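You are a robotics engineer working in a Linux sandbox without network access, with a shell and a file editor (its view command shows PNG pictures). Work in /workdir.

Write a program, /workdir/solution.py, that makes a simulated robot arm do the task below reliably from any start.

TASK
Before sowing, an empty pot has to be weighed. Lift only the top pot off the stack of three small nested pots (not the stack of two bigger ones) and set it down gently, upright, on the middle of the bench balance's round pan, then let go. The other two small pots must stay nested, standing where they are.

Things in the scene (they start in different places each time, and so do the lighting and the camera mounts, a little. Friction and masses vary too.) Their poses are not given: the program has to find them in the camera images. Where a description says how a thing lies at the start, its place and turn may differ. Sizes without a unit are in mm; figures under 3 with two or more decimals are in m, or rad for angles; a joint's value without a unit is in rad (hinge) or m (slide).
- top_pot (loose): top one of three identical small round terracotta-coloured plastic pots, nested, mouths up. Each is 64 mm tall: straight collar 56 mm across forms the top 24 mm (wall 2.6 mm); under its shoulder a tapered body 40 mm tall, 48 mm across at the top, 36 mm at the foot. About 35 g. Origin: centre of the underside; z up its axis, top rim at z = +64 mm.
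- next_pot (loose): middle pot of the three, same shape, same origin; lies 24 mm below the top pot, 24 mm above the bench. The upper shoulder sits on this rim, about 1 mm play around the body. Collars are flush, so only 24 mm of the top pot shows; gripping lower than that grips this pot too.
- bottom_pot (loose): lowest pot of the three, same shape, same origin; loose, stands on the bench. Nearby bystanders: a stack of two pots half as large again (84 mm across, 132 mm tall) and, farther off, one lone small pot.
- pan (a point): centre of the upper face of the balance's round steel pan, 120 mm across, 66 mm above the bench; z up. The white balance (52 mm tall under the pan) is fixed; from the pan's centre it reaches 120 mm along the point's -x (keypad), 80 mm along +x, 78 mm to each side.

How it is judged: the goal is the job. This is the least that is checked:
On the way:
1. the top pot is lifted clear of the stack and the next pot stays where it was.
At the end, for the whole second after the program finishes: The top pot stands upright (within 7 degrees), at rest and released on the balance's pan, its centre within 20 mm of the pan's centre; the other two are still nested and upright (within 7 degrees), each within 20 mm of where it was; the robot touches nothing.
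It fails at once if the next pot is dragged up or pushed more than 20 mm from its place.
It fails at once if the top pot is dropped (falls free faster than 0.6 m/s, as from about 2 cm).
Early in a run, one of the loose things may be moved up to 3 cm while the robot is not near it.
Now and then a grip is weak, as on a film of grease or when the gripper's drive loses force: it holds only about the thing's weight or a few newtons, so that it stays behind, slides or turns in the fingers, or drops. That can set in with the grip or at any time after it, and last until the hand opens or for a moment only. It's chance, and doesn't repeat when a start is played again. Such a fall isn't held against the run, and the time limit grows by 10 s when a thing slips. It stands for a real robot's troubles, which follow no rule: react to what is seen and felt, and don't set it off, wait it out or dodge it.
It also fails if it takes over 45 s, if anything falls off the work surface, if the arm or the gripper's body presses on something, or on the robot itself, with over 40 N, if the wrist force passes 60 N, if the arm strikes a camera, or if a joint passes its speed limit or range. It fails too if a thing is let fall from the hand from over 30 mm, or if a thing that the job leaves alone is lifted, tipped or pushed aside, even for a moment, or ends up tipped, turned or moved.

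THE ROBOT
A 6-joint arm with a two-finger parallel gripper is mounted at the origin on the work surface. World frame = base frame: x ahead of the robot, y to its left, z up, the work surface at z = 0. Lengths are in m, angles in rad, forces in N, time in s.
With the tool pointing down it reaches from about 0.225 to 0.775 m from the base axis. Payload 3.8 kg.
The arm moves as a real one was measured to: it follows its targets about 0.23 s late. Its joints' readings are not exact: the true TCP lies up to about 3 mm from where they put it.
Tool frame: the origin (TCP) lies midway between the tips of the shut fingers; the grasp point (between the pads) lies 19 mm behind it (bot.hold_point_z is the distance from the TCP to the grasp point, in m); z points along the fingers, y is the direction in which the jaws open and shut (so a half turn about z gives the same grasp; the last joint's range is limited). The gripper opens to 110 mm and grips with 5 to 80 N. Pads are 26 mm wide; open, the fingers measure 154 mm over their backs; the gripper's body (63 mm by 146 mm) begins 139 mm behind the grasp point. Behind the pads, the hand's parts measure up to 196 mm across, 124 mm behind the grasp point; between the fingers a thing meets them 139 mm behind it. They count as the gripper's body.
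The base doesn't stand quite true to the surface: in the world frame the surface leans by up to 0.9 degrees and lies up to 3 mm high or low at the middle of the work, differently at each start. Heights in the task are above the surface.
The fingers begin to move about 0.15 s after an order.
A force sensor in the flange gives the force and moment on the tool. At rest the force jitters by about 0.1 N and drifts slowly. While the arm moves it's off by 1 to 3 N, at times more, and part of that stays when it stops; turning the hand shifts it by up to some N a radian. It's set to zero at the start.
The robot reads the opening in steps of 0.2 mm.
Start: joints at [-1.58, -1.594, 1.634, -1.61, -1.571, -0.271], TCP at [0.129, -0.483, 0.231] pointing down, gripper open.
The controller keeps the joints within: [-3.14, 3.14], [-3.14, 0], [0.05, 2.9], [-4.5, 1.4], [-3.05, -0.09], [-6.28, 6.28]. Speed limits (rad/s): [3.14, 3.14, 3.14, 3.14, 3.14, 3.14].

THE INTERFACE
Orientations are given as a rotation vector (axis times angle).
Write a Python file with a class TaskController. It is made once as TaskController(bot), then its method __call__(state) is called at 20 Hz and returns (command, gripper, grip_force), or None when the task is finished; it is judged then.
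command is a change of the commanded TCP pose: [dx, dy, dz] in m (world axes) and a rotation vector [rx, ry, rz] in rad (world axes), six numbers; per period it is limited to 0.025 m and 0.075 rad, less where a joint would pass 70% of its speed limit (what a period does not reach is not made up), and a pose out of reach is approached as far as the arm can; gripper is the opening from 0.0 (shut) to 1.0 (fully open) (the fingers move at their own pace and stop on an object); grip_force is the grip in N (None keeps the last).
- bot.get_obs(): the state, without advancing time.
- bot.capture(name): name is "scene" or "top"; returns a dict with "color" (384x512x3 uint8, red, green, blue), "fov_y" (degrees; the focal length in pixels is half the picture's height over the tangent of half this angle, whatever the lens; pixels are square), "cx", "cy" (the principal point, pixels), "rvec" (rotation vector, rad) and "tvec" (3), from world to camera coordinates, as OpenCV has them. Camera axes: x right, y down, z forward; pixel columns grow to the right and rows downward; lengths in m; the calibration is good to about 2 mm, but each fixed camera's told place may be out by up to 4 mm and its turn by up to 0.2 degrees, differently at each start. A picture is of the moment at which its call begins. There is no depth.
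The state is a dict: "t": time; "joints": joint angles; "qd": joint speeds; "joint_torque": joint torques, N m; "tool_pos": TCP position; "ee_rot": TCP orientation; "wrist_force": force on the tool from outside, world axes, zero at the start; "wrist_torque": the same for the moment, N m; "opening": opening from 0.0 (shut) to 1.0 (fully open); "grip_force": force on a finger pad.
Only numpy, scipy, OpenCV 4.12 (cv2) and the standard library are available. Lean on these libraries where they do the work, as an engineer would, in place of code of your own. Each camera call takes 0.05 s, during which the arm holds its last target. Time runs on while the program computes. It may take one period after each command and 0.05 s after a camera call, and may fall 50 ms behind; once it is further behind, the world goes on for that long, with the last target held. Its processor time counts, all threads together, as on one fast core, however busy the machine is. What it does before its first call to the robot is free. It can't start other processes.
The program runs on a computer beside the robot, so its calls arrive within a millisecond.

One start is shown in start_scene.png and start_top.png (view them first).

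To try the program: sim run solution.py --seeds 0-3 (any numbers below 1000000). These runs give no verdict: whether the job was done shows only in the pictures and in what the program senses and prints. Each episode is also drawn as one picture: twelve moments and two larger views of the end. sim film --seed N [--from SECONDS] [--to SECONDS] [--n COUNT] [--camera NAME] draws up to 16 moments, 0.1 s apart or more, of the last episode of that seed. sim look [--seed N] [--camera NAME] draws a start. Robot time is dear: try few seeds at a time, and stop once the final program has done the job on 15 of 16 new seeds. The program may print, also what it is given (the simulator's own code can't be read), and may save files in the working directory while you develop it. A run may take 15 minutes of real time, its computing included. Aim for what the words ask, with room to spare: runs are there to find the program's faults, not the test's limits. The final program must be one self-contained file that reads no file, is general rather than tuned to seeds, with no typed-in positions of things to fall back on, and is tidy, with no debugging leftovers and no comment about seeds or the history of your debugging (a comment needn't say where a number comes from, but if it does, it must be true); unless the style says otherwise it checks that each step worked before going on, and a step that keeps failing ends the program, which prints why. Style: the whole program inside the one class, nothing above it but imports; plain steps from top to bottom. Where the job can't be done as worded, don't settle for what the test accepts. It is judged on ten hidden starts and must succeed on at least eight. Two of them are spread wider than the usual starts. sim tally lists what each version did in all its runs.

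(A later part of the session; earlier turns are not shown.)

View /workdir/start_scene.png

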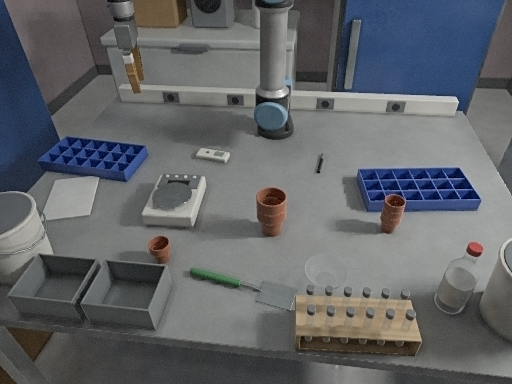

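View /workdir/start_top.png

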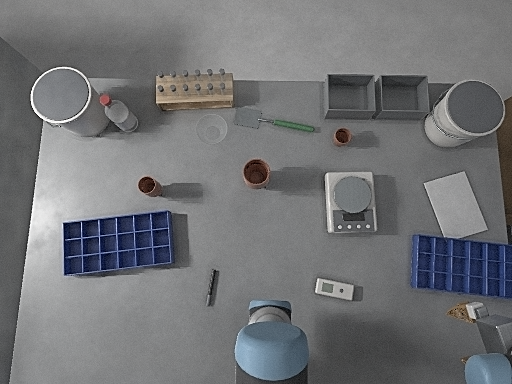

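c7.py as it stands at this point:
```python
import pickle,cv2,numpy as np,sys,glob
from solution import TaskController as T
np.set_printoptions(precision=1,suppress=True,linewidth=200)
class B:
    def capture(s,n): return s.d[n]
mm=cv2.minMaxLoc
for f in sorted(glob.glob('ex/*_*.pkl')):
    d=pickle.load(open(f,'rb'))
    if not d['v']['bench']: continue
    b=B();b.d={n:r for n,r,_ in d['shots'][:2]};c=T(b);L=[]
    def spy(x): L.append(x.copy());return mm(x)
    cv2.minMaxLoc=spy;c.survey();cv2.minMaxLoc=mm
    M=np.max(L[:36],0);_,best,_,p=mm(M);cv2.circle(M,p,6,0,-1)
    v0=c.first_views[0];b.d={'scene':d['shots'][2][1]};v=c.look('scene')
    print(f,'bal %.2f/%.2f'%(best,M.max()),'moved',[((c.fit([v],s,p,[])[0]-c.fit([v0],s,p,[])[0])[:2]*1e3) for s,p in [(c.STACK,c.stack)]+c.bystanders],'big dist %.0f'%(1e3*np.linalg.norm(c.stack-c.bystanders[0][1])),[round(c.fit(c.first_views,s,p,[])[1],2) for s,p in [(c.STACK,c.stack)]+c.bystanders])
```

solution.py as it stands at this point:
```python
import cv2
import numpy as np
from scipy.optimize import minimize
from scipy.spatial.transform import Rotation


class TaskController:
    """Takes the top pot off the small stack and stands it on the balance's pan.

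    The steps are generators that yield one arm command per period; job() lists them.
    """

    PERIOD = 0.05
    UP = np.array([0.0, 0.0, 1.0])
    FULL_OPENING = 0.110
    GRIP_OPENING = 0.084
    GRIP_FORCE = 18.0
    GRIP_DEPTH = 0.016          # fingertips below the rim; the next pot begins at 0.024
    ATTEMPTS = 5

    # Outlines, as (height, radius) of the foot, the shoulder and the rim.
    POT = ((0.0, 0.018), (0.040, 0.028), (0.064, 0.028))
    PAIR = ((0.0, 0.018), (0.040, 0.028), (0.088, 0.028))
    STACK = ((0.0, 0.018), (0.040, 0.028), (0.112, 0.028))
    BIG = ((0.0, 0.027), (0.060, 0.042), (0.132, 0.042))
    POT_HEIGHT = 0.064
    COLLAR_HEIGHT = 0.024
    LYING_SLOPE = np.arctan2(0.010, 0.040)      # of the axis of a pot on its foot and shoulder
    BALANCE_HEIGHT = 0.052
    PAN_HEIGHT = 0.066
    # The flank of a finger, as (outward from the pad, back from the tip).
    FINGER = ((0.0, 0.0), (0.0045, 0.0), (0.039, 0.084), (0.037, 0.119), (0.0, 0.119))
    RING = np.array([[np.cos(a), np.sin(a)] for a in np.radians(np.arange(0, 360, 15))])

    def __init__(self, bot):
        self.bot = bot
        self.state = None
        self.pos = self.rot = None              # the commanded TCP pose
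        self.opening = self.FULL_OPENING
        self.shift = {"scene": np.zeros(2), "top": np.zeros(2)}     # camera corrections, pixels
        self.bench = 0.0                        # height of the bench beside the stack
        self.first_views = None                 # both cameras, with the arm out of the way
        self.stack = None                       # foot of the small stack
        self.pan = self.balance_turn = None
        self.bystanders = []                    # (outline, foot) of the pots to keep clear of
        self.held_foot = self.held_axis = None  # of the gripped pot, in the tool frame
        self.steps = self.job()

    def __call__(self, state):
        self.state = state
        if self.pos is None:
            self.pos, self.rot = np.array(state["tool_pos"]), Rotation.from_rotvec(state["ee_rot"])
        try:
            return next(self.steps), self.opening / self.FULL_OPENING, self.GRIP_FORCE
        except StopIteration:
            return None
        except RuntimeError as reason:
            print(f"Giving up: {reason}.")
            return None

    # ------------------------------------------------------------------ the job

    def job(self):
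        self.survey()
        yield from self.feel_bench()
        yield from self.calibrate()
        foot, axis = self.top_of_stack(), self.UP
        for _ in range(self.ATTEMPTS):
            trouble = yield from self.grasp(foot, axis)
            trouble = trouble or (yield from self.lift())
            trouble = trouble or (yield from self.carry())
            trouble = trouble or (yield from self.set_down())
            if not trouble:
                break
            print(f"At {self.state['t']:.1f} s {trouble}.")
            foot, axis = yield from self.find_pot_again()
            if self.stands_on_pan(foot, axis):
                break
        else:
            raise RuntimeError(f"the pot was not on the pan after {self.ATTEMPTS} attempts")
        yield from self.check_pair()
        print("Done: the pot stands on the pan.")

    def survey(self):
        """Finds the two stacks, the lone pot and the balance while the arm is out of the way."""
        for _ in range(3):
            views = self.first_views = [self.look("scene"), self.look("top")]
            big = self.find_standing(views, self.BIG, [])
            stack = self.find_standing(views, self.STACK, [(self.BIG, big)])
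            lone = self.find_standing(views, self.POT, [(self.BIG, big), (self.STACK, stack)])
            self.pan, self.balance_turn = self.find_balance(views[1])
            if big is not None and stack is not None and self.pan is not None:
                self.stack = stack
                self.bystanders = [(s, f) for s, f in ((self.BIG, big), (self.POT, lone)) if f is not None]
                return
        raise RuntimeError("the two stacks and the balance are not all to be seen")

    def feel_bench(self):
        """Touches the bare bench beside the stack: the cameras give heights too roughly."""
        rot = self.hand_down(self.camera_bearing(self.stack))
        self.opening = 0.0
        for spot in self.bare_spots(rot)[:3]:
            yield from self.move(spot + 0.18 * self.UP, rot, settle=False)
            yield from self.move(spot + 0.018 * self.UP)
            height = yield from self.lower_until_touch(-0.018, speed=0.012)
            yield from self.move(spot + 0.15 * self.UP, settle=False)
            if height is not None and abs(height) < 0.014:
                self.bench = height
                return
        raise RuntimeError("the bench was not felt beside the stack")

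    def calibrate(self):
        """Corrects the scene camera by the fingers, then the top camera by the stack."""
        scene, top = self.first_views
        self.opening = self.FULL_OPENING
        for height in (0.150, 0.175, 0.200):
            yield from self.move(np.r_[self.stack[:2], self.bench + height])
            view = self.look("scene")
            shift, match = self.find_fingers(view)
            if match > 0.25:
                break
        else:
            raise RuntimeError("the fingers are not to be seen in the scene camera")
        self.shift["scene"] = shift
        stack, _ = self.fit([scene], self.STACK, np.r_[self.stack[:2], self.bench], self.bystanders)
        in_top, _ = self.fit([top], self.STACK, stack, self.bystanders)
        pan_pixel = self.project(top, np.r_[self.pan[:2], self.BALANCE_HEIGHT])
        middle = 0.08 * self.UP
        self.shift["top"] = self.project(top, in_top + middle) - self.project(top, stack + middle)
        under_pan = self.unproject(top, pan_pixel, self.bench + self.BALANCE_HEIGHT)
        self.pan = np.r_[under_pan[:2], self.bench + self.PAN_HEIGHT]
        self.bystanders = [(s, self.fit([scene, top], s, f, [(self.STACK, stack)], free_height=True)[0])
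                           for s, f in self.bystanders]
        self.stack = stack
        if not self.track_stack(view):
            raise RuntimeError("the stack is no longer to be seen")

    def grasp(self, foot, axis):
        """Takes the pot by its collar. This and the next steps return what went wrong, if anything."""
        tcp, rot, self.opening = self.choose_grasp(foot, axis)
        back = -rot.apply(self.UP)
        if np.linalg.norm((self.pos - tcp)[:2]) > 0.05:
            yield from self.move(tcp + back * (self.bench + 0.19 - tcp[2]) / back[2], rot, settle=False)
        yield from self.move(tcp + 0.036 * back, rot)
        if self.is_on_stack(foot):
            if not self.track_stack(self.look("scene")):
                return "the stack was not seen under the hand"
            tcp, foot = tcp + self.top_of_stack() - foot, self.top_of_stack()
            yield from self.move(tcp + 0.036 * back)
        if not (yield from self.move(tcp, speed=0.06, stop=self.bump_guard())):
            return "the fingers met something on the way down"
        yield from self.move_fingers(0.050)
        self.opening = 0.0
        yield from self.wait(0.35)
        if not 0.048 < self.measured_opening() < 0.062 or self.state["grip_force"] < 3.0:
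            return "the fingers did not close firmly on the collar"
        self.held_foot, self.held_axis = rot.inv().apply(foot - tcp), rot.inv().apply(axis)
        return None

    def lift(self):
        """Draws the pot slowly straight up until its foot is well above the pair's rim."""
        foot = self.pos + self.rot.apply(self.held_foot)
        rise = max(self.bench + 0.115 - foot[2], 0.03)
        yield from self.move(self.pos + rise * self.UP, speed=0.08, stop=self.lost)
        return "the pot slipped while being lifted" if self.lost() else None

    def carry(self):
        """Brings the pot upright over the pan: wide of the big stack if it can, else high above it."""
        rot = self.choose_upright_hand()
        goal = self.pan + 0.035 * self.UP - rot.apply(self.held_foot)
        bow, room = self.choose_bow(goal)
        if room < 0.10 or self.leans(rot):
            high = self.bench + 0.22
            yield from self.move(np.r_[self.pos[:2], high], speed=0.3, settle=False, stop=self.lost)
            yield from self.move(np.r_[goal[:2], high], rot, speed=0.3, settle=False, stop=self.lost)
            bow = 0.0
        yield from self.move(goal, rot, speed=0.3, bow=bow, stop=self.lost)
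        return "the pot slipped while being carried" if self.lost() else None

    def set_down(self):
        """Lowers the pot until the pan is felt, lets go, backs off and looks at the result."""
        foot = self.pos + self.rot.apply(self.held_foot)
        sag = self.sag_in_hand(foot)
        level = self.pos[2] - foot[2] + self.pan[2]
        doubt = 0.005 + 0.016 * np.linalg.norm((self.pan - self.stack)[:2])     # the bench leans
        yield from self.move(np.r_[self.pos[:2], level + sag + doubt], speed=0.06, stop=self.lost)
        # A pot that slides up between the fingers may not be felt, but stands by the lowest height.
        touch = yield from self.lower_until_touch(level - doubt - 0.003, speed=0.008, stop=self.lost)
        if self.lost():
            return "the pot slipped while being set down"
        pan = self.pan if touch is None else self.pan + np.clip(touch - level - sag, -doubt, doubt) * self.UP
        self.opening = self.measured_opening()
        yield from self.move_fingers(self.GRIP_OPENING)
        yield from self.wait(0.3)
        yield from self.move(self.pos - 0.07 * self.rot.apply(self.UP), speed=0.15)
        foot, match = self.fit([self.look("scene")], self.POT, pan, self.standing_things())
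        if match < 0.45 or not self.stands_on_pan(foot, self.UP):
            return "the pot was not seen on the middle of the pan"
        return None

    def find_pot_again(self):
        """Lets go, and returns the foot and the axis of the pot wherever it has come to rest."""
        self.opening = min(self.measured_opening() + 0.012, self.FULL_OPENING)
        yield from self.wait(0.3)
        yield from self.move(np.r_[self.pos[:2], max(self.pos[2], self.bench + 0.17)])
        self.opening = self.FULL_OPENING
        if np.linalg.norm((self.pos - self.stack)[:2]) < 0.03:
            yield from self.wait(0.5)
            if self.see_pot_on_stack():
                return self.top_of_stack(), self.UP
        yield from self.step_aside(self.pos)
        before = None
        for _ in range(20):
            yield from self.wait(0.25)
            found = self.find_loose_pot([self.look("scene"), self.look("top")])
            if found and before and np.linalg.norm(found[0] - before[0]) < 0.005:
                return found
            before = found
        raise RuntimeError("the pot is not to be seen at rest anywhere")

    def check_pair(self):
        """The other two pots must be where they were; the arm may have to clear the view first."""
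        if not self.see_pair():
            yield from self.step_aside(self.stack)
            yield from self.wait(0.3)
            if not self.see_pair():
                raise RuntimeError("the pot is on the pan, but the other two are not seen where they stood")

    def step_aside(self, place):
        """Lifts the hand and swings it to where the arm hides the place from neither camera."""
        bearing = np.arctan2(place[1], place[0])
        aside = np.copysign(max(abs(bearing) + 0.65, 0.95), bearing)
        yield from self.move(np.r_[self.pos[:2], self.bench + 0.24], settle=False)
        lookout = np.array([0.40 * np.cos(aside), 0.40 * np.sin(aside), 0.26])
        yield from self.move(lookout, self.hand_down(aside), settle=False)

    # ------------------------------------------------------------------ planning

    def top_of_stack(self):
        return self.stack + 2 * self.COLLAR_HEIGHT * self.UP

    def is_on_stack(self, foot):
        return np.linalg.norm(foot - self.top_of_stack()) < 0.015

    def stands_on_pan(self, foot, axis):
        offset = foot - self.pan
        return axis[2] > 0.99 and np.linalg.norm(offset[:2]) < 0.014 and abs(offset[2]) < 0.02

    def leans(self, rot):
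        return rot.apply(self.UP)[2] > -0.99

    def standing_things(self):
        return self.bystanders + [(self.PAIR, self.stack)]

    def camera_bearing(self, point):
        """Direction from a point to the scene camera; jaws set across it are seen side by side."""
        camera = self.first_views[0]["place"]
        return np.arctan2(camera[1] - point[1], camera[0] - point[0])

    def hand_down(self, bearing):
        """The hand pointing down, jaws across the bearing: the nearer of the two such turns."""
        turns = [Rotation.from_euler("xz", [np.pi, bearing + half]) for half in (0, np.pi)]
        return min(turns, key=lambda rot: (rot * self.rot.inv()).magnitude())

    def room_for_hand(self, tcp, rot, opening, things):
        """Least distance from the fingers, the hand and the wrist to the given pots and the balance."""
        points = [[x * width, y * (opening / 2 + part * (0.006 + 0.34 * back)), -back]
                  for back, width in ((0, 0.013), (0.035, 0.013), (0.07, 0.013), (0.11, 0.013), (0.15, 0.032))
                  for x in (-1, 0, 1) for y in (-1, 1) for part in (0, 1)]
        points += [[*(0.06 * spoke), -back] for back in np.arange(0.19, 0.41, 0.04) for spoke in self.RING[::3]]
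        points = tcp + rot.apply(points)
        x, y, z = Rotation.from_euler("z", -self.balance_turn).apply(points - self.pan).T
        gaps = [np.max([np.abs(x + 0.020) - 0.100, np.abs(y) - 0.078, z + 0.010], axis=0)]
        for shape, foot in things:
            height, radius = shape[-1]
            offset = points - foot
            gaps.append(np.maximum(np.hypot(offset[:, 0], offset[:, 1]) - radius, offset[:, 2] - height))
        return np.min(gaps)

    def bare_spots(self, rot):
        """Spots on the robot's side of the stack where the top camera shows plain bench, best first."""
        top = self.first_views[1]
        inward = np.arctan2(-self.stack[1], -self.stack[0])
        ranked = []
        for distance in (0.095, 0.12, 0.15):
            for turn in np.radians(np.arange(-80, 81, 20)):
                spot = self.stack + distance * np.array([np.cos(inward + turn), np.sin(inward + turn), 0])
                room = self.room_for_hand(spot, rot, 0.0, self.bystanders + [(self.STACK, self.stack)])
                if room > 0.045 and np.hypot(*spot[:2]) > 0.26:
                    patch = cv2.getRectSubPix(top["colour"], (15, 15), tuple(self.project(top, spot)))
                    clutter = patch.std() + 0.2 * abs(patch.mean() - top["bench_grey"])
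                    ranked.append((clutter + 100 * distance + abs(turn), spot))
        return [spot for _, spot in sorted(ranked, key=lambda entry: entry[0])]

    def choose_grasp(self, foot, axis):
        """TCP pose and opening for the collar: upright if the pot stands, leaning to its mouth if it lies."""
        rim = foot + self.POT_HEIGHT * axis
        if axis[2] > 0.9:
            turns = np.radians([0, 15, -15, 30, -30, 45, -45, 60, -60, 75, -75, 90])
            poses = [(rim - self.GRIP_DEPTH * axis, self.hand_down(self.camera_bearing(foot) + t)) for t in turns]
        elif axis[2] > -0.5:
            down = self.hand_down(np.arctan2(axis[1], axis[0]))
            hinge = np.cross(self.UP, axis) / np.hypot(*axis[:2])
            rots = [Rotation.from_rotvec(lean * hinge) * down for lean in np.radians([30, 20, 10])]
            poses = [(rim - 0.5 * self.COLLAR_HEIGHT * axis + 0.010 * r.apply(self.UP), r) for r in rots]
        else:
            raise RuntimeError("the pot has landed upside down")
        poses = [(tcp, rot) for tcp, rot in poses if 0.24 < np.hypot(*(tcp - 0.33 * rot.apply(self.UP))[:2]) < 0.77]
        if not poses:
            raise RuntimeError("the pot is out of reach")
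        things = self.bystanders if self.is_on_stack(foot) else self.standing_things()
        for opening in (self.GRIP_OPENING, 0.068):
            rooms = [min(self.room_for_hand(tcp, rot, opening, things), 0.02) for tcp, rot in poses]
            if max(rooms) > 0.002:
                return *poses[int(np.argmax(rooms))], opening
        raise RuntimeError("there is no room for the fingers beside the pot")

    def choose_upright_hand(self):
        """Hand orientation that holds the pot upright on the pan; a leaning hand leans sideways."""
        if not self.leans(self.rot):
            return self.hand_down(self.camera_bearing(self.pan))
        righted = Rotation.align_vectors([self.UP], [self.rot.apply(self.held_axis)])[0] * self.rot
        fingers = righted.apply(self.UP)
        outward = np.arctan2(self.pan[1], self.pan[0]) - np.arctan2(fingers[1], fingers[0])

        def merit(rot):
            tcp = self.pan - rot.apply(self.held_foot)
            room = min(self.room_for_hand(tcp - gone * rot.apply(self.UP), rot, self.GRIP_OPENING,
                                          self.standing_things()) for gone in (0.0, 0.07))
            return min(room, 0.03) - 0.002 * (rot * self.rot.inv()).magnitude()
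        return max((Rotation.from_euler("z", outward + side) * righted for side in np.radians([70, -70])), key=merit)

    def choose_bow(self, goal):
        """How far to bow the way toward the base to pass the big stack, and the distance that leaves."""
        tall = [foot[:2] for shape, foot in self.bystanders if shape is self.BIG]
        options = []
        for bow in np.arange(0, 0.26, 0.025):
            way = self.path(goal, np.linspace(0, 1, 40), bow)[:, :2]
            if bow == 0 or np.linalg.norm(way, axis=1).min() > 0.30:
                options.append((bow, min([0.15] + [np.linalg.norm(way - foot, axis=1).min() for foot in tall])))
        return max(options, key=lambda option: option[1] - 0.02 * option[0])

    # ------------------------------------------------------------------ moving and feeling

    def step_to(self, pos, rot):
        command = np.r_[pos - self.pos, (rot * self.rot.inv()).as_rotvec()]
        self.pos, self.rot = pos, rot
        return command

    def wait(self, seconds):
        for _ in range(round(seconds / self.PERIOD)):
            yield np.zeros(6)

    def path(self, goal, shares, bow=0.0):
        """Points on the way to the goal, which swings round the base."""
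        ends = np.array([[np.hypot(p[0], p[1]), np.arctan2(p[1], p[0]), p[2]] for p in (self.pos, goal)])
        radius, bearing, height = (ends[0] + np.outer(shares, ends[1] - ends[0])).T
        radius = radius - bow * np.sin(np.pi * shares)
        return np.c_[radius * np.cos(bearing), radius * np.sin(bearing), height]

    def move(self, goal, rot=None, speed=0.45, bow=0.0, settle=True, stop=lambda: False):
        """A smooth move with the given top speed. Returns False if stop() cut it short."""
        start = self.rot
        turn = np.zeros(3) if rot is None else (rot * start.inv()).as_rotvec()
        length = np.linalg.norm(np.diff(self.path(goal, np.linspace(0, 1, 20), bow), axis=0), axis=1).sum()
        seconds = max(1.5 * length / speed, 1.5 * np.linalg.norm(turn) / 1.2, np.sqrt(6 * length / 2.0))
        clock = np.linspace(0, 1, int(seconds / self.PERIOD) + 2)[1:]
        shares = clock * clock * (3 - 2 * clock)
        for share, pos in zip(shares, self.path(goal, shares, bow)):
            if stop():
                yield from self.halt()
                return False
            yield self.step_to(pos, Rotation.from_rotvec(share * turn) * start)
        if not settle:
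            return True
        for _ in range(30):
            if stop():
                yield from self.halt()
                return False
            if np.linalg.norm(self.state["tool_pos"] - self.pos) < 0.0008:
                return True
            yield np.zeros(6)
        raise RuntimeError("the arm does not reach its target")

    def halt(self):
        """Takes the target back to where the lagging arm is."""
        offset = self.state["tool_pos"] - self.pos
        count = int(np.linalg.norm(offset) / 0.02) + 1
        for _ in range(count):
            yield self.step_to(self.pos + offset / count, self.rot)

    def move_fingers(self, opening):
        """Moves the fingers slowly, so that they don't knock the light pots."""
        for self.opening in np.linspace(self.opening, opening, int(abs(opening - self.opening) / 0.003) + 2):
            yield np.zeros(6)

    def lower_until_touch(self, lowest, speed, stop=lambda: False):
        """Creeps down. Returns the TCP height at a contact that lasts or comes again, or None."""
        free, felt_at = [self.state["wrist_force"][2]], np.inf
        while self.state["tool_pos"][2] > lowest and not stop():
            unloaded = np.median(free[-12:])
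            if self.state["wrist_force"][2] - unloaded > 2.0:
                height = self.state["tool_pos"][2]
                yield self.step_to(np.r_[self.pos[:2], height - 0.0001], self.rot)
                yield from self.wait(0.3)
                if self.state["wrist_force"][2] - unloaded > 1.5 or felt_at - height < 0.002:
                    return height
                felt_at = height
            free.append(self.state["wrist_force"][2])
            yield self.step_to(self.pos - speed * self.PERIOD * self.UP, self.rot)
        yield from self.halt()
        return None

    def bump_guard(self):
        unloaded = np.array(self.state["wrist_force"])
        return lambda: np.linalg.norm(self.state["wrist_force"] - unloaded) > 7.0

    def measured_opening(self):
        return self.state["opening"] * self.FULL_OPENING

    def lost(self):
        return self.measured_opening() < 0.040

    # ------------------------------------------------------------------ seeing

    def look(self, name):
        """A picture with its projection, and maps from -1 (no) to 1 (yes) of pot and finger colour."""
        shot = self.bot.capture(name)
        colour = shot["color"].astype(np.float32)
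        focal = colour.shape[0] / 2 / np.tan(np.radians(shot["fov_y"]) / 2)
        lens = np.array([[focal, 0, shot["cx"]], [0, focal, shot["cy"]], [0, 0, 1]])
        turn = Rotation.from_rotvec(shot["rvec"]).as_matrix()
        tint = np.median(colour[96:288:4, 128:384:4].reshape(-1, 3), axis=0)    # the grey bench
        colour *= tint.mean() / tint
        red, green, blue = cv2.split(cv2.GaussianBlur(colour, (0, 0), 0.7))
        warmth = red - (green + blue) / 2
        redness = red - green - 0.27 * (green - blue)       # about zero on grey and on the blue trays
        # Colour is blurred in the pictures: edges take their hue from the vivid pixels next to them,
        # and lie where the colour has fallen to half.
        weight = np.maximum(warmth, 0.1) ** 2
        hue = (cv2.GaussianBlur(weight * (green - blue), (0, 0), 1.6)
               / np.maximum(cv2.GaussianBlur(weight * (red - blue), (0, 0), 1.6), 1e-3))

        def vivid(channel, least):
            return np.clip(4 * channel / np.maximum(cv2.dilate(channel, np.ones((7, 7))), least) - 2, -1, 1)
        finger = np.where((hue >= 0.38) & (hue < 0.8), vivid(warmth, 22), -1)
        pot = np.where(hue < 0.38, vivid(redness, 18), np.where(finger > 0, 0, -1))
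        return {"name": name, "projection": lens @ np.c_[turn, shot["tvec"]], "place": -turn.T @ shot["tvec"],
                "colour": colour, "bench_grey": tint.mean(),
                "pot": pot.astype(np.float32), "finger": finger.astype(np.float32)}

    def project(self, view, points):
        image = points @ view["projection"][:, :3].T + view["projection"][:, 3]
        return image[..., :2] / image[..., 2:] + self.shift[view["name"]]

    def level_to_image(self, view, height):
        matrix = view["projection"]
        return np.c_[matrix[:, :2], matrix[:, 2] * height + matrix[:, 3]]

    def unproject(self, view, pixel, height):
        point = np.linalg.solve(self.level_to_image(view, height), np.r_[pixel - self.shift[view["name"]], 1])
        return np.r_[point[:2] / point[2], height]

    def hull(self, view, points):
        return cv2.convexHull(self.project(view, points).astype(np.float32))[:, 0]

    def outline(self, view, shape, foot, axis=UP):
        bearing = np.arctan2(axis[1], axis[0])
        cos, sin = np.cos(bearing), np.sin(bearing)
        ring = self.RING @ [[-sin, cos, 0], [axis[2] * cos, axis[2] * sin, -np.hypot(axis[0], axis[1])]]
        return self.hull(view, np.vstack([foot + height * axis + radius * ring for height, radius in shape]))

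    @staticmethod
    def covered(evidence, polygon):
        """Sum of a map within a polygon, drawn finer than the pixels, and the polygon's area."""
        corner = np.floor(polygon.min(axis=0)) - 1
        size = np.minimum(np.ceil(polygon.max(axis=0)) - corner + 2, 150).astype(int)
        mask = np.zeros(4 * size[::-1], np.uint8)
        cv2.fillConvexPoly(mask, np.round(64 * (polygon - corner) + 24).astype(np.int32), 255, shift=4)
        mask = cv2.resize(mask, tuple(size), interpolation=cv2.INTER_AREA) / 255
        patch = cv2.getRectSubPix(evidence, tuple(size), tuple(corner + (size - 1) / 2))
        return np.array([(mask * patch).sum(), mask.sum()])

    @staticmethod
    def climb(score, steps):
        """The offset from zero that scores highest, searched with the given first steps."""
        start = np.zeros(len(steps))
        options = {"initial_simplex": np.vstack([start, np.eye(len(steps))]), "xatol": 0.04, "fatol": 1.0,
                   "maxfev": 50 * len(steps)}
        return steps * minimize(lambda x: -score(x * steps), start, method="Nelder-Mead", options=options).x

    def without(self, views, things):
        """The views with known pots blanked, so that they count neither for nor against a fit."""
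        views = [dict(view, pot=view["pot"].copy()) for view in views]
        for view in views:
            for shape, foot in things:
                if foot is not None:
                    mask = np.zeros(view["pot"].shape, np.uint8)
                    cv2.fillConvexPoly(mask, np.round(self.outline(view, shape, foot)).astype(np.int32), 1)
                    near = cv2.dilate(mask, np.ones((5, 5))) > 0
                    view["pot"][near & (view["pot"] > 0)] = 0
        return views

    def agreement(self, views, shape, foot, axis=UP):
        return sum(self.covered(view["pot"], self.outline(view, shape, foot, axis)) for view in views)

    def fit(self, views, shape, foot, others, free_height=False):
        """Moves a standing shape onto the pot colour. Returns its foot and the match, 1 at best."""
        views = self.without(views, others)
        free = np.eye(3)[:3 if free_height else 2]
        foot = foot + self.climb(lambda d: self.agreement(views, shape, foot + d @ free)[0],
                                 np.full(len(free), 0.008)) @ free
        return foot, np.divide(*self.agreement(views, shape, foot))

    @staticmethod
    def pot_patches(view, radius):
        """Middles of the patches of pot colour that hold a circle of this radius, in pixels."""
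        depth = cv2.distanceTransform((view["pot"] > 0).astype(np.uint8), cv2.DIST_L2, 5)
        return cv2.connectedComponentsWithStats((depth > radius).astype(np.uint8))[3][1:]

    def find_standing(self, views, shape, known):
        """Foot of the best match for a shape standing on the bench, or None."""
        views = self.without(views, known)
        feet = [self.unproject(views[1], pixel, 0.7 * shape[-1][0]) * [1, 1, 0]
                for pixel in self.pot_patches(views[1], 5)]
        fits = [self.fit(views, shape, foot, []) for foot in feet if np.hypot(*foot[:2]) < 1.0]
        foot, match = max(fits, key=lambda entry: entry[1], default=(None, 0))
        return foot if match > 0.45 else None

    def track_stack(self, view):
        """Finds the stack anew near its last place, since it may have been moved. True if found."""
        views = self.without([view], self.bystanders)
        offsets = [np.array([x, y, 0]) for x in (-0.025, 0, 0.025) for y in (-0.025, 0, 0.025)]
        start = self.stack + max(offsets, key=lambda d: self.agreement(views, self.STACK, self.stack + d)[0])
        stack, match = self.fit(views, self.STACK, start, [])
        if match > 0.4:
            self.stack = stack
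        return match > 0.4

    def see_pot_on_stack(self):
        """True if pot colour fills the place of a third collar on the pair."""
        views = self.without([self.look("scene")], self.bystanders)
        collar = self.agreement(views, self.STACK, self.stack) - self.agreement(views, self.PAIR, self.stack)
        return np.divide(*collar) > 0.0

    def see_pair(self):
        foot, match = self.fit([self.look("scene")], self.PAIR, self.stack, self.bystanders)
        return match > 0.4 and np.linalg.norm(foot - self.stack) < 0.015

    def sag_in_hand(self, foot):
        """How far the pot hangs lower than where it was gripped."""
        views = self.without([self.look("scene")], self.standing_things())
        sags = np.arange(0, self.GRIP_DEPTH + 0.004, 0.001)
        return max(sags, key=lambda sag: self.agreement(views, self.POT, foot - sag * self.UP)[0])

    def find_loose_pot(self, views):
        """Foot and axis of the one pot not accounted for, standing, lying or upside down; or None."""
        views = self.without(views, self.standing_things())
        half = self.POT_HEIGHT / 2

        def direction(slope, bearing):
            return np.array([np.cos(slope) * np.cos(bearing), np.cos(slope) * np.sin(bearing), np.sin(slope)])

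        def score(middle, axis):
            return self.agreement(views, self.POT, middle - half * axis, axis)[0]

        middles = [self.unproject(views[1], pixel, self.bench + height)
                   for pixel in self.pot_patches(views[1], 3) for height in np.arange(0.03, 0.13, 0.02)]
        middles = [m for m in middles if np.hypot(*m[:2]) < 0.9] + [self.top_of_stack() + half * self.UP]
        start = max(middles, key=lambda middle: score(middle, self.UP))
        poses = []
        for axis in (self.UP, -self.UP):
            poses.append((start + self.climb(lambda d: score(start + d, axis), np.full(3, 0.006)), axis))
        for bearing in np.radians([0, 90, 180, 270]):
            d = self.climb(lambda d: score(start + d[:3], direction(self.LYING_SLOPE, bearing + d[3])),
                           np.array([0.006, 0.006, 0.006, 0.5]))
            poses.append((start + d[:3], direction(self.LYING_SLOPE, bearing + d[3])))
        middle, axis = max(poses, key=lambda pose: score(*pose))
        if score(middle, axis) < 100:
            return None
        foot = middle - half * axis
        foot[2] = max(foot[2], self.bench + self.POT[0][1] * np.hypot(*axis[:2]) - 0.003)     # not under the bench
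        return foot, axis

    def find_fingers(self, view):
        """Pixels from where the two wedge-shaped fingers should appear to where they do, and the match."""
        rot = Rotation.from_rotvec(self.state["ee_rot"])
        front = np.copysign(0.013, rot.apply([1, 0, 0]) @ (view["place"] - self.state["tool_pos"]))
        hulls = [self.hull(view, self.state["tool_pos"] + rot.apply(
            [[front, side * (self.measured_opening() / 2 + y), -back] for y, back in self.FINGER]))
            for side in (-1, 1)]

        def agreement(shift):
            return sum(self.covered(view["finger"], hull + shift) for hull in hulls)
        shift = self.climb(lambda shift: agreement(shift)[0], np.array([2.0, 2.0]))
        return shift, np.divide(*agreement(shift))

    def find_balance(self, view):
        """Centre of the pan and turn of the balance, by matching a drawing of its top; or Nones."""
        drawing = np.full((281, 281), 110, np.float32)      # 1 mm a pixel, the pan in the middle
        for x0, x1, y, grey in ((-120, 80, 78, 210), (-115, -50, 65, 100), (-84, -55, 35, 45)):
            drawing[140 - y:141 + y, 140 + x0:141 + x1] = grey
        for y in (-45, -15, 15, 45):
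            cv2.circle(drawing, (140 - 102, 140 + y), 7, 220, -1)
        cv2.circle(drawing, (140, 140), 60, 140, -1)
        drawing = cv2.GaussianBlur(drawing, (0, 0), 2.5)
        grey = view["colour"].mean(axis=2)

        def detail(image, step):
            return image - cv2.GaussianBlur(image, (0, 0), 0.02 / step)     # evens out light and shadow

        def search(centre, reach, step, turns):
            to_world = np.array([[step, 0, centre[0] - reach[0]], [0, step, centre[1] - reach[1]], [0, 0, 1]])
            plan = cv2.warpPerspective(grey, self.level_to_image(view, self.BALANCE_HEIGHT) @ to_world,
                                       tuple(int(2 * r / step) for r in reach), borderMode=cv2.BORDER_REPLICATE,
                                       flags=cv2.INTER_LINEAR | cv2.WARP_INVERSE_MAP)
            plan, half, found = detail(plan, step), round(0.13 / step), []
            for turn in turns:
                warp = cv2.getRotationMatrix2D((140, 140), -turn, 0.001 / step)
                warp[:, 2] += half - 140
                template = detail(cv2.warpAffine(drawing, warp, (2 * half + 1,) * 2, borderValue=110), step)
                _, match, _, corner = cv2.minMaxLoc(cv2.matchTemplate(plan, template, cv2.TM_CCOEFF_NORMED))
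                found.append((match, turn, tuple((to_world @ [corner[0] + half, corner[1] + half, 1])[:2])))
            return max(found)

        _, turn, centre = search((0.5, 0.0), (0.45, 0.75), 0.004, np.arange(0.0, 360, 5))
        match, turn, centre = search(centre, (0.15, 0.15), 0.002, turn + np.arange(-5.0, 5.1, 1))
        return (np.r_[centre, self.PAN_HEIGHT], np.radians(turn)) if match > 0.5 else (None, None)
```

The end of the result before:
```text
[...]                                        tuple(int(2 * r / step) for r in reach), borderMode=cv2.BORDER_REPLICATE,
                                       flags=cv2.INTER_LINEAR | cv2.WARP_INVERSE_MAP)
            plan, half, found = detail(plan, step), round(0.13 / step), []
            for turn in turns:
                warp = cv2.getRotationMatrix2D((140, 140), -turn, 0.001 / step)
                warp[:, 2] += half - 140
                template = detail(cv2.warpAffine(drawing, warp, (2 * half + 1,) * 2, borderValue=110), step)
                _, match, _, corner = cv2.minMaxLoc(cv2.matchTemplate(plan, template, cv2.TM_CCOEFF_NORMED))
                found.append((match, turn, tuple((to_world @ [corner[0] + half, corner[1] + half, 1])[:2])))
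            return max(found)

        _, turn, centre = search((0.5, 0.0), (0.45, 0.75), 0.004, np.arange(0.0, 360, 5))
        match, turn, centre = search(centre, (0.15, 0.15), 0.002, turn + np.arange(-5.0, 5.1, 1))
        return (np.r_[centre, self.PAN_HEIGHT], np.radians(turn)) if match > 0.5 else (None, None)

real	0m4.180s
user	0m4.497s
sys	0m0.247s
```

```bash
cd /workdir; sed -i 's/if match > 0.5 else (None, None)/if match > 0.53 else (None, None)/' solution.py; cat > c9.py <<'E'
import pickle,numpy as np,glob
from solution import TaskController as T
class B:
    def capture(s,n): return s.r
e=[]
for f in sorted(glob.glob('ex/*_*.pkl')):
    d=pickle.load(open(f,'rb'))
    if not d['v']['bench']: continue
    b=B();b.r=d['shots'][2][1];c=T(b);c.__dict__.update(d['v']);v=c.look('scene');c.track_stack(v);s=c.stack
    for a in np.arange(0,6.28,.7):
        c.stack=s+.033*np.array([np.cos(a),np.sin(a),0]);ok=c.track_stack(v);e.append((ok,np.linalg.norm(c.stack-s)))
e=np.array(e);print(len(e),e[:,0].mean(),e[:,1].max())
E
python3 c9.py; md5sum solution.py; sim run solution.py --seeds 2000-2007
```

```text
180 1.0 0.0013352893965028908
37bbb99354f8d0682ea7b3e7534adf53  solution.py
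seed 2000: ran (20.43 s, 0.13 s of it while the program computed)
  peaks (forces smoothed over 0.04 s; joint_speed as a share of its limit): {'wrist_N': 16.55, 'joint_speed': 0.28}
  printed:
    Done: the pot stands on the pan.
seed 2001: ran (28.04 s, 0.09 s of it while the program computed)
  peaks (forces smoothed over 0.04 s; joint_speed as a share of its limit): {'wrist_N': 10.15, 'joint_speed': 0.56}
  printed:
    At 9.7 s the fingers did not close firmly on the collar.
    Done: the pot stands on the pan.
seed 2002: ran (21.97 s, 0.12 s of it while the program computed)
  peaks (forces smoothed over 0.04 s; joint_speed as a share of its limit): {'wrist_N': 11.5, 'joint_speed': 0.61}
  printed:
    Done: the pot stands on the pan.
seed 2003: ran (20.22 s, 0.07 s of it while the program computed)
  peaks (forces smoothed over 0.04 s; joint_speed as a share of its limit): {'wrist_N': 11.4, 'joint_speed': 0.56}
  printed:
    Done: the pot stands on the pan.
seed 2004: ran (21.56 s, 0.11 s of it while the program computed)
  peaks (forces smoothed over 0.04 s; joint_speed as a share of its limit): {'wrist_N': 11.51, 'joint_speed': 0.58}
  printed:
    Done: the pot stands on the pan.
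seed 2005: ran (20.4 s, 0.1 s of it while the program computed)
  peaks (forces smoothed over 0.04 s; joint_speed as a share of its limit): {'wrist_N': 15.53, 'joint_speed': 0.55}
  printed:
    Done: the pot stands on the pan.
seed 2006: ran (20.38 s, 0.13 s of it while the program computed)
  peaks (forces smoothed over 0.04 s; joint_speed as a share of its limit): {'wrist_N': 16.65, 'joint_speed': 0.57}
  printed:
    Done: the pot stands on the pan.
seed 2007: ran (20.02 s, 0.07 s of it while the program computed)
  peaks (forces smoothed over 0.04 s; joint_speed as a share of its limit): {'wrist_N': 14.93, 'joint_speed': 0.3}
  printed:
    Done: the pot stands on the pan.
seed 2000 drawn, picture: /workdir/pics/film_39_2000.png
seed 2001 drawn, picture: /workdir/pics/film_39_2001.png
seed 2002 drawn, picture: /workdir/pics/film_39_2002.png
seed 2003 drawn, picture: /workdir/pics/film_39_2003.png
seed 2004 drawn, picture: /workdir/pics/film_39_2004.png
seed 2005 drawn, picture: /workdir/pics/film_39_2005.png
seed 2006 drawn, picture: /workdir/pics/film_39_2006.png
seed 2007 drawn, picture: /workdir/pics/film_39_2007.png
8 run
```

```bash
cd /workdir; sim run solution.py --seeds 2008-2015 | grep -v drawn; python3 -c "
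import cv2,numpy as np,glob
for j,r in enumerate((range(2000,2008),range(2008,2016))):
    t=[]
    for s in r:
        im=cv2.imread(sorted(glob.glob(f'pics/film_*_{s}.png'))[-1])
        a=cv2.resize(im[675+150:675+340,690:1130],None,fx=2,fy=2,interpolation=cv2.INTER_CUBIC)
        b=cv2.resize(im[75:170,45:265],(a.shape[1]//2,a.shape[0]//2),interpolation=cv2.INTER_CUBIC)
        cv2.putText(a,str(s),(5,20),0,.7,(0,255,255),2);t.append(a)
    cv2.imwrite(f'e{j}.png',np.vstack([np.hstack(t[i:i+2]) for i in range(0,8,2)]))
"
```

View /workdir/e0.png

View /workdir/e1.png

```text
seed 2008: ran (20.85 s, 0.1 s of it while the program computed)
  peaks (forces smoothed over 0.04 s; joint_speed as a share of its limit): {'wrist_N': 20.74, 'joint_speed': 0.29}
  printed:
    Done: the pot stands on the pan.
seed 2009: ran (21.55 s, 0.1 s of it while the program computed)
  peaks (forces smoothed over 0.04 s; joint_speed as a share of its limit): {'wrist_N': 14.42, 'joint_speed': 0.5}
  printed:
    Done: the pot stands on the pan.
seed 2010: ran (20.47 s, 0.12 s of it while the program computed)
  peaks (forces smoothed over 0.04 s; joint_speed as a share of its limit): {'wrist_N': 15.44, 'joint_speed': 0.53}
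  printed:
    Done: the pot stands on the pan.
seed 2011: ran (21.77 s, 0.07 s of it while the program computed)
  peaks (forces smoothed over 0.04 s; joint_speed as a share of its limit): {'wrist_N': 17.51, 'joint_speed': 0.29}
  printed:
    Done: the pot stands on the pan.
seed 2012: ran (20.94 s, 0.14 s of it while the program computed)
  peaks (forces smoothed over 0.04 s; joint_speed as a share of its limit): {'wrist_N': 17.14, 'joint_speed': 0.28}
  printed:
    Done: the pot stands on the pan.
seed 2013: ran (23.67 s, 0.12 s of it while the program computed)
  peaks (forces smoothed over 0.04 s; joint_speed as a share of its limit): {'wrist_N': 11.57, 'joint_speed': 0.27}
  printed:
    Done: the pot stands on the pan.
seed 2014: ran (21.76 s, 0.06 s of it while the program computed)
  peaks (forces smoothed over 0.04 s; joint_speed as a share of its limit): {'wrist_N': 13.83, 'joint_speed': 0.29}
  printed:
    Done: the pot stands on the pan.
seed 2015: ran (20.43 s, 0.08 s of it while the program computed)
  peaks (forces smoothed over 0.04 s; joint_speed as a share of its limit): {'wrist_N': 15.94, 'joint_speed': 0.5}
  printed:
    Done: the pot stands on the pan.
8 run
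```

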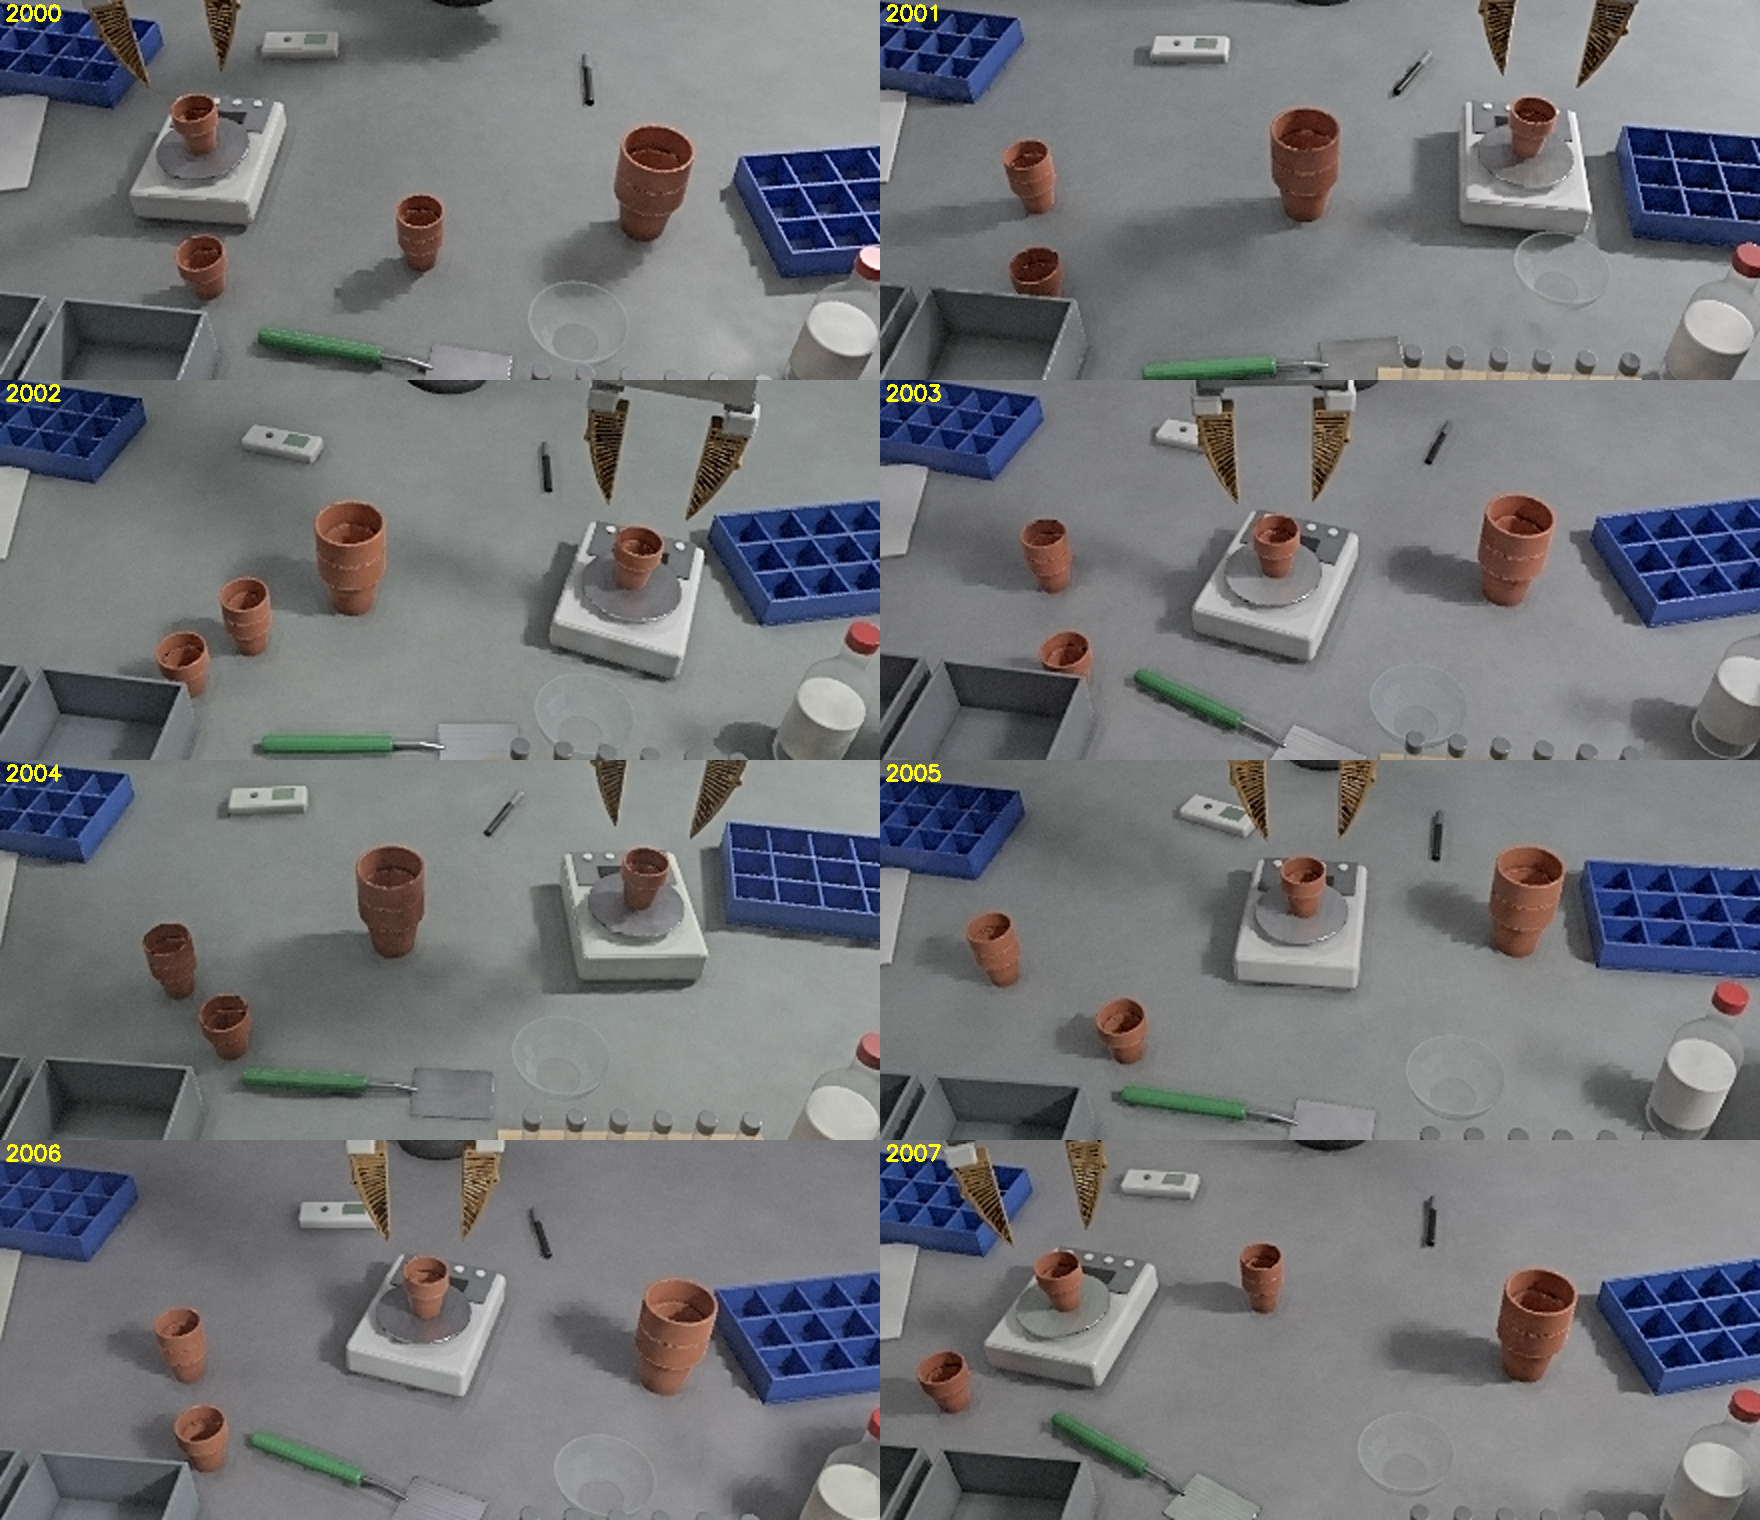

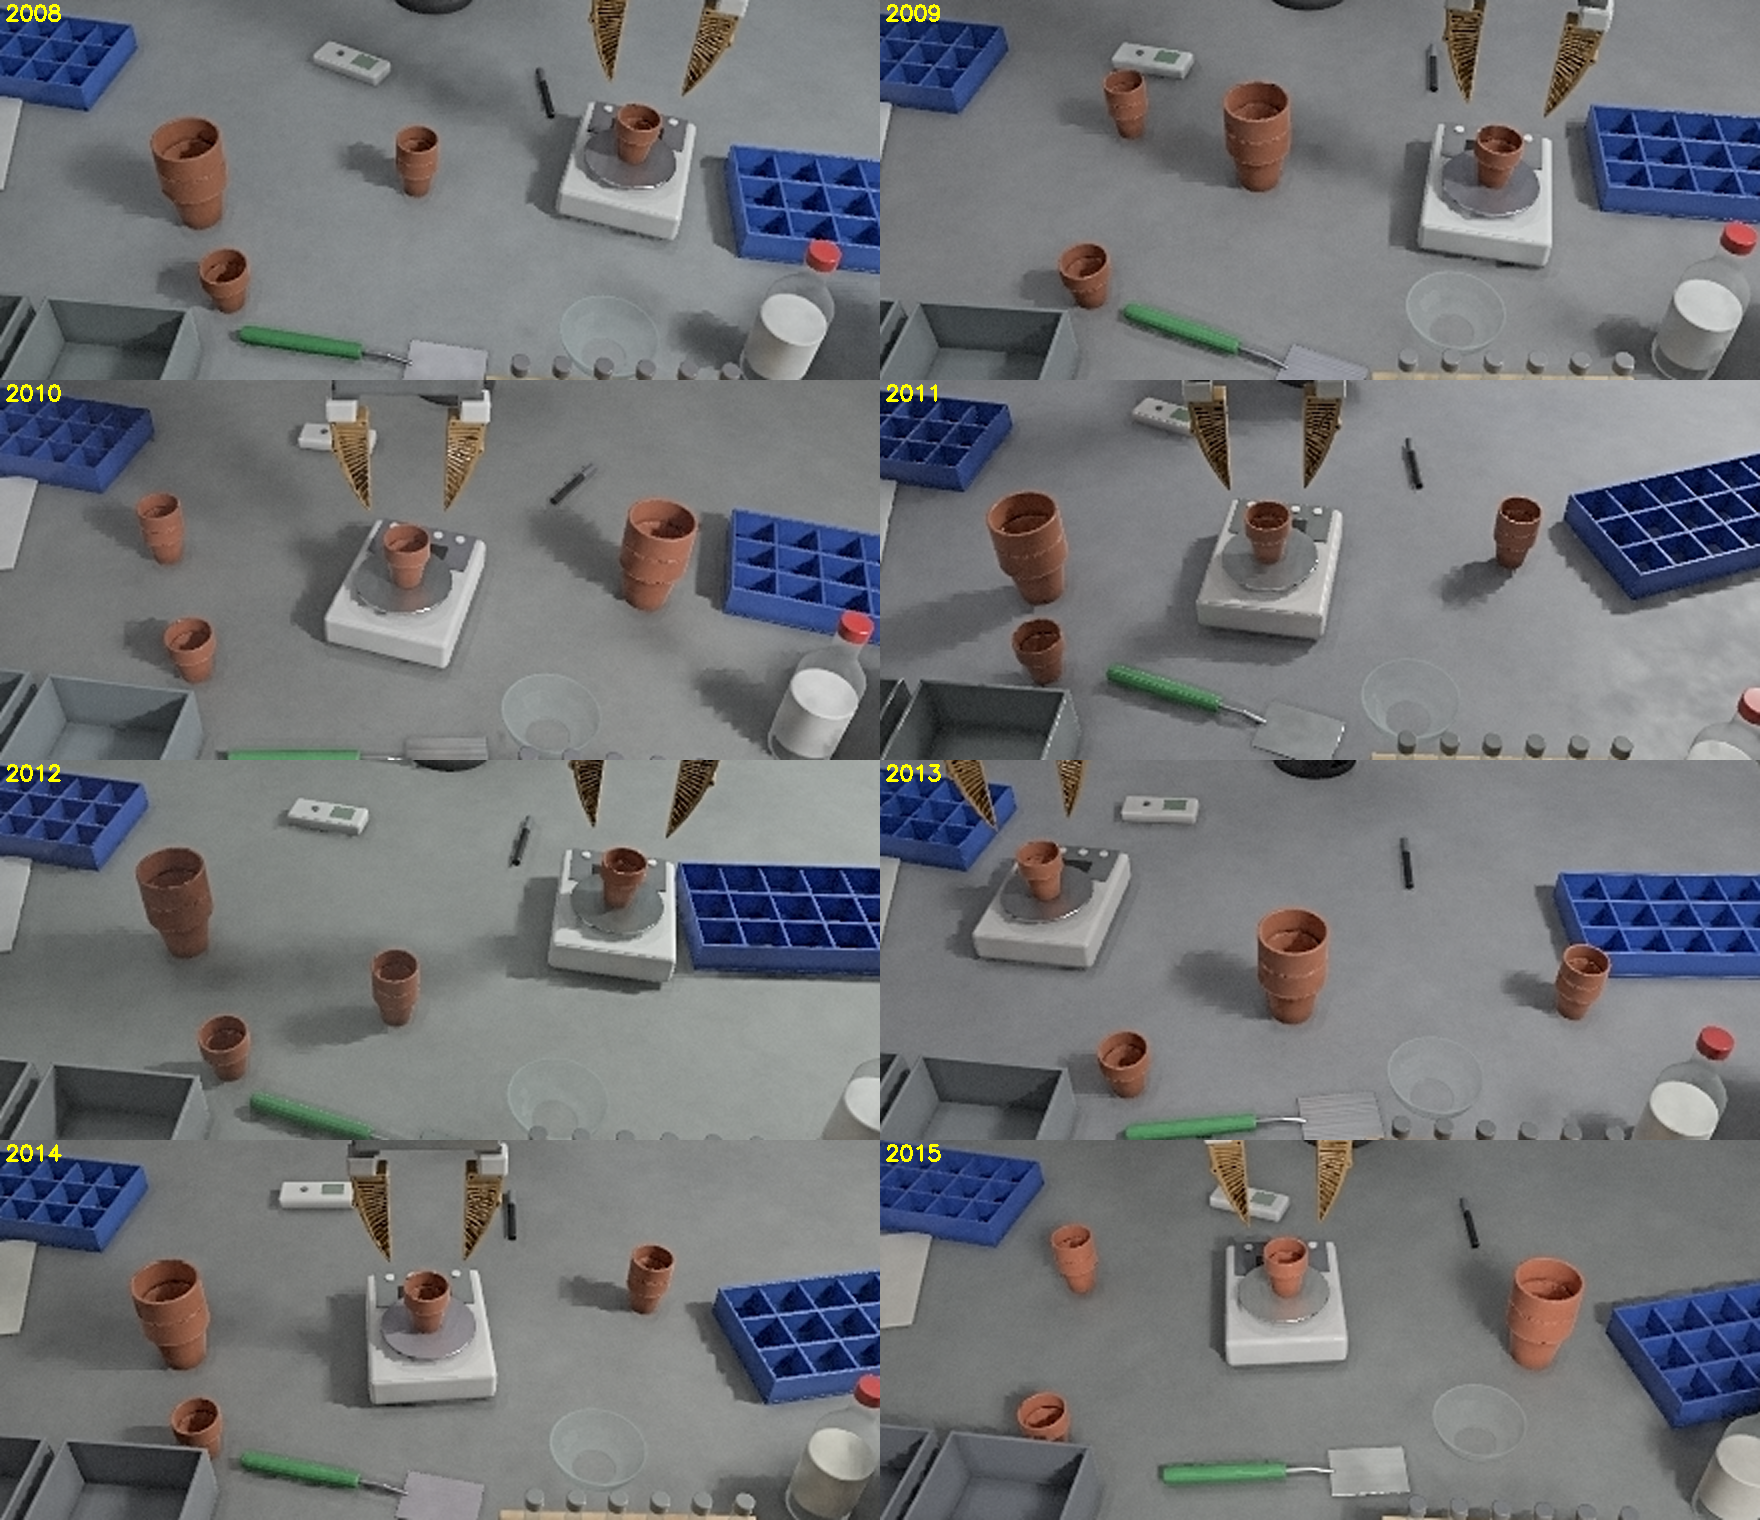

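```bash
cd /workdir; md5sum solution.py; sim tally; grep -n -i -E "seed|debug|pickle|open\(" solution.py
```

```text
37bbb99354f8d0682ea7b3e7534adf53  solution.py
versions 1-1: 4 runs
version 2, ex1.py: 1 runs, on seeds 0; peak wrist force 10 N, highest fall 2 mm, largest shift of a thing to be left alone 153 mm
version 3, dev.py: 3 runs, on seeds 0-2; peak wrist force 17 N, highest fall 0 mm, largest shift of a thing to be left alone 1 mm
version 4, dev.py: 1 runs, on seeds 1; peak wrist force 1 N, highest fall 0 mm, largest shift of a thing to be left alone 0 mm
version 5, dev.py: 6 runs, on seeds 3-8; peak wrist force 23 N, highest fall 0 mm, largest shift of a thing to be left alone 1 mm
version 6, dev.py: 3 runs, on seeds 4-6; peak wrist force 18 N, highest fall 94 mm, largest shift of a thing to be left alone 1 mm
version 7, dev.py: 1 runs, on seeds 9; peak wrist force 14 N, highest fall 0 mm, largest shift of a thing to be left alone 0 mm
version 8, dev.py: 1 runs, on seeds 10; peak wrist force 14 N, highest fall 30 mm, largest shift of a thing to be left alone 2 mm
version 9, dev.py: 1 runs, on seeds 11; peak wrist force 12 N, highest fall 0 mm, largest shift of a thing to be left alone 0 mm
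version 10, dev.py: 1 runs, on seeds 12; peak wrist force 15 N, highest fall 31 mm, largest shift of a thing to be left alone 0 mm
version 11, dev.py: 1 runs, on seeds 11; peak wrist force 12 N, highest fall 35 mm, largest shift of a thing to be left alone 0 mm
version 12, dev.py: 8 runs, on seeds 100-107; peak wrist force 18 N, highest fall 0 mm, largest shift of a thing to be left alone 1 mm
version 13, solution.py as it stands: 16 runs, on seeds 2000-2015; peak wrist force 21 N, highest fall 0 mm, largest shift of a thing to be left alone 1 mm
```

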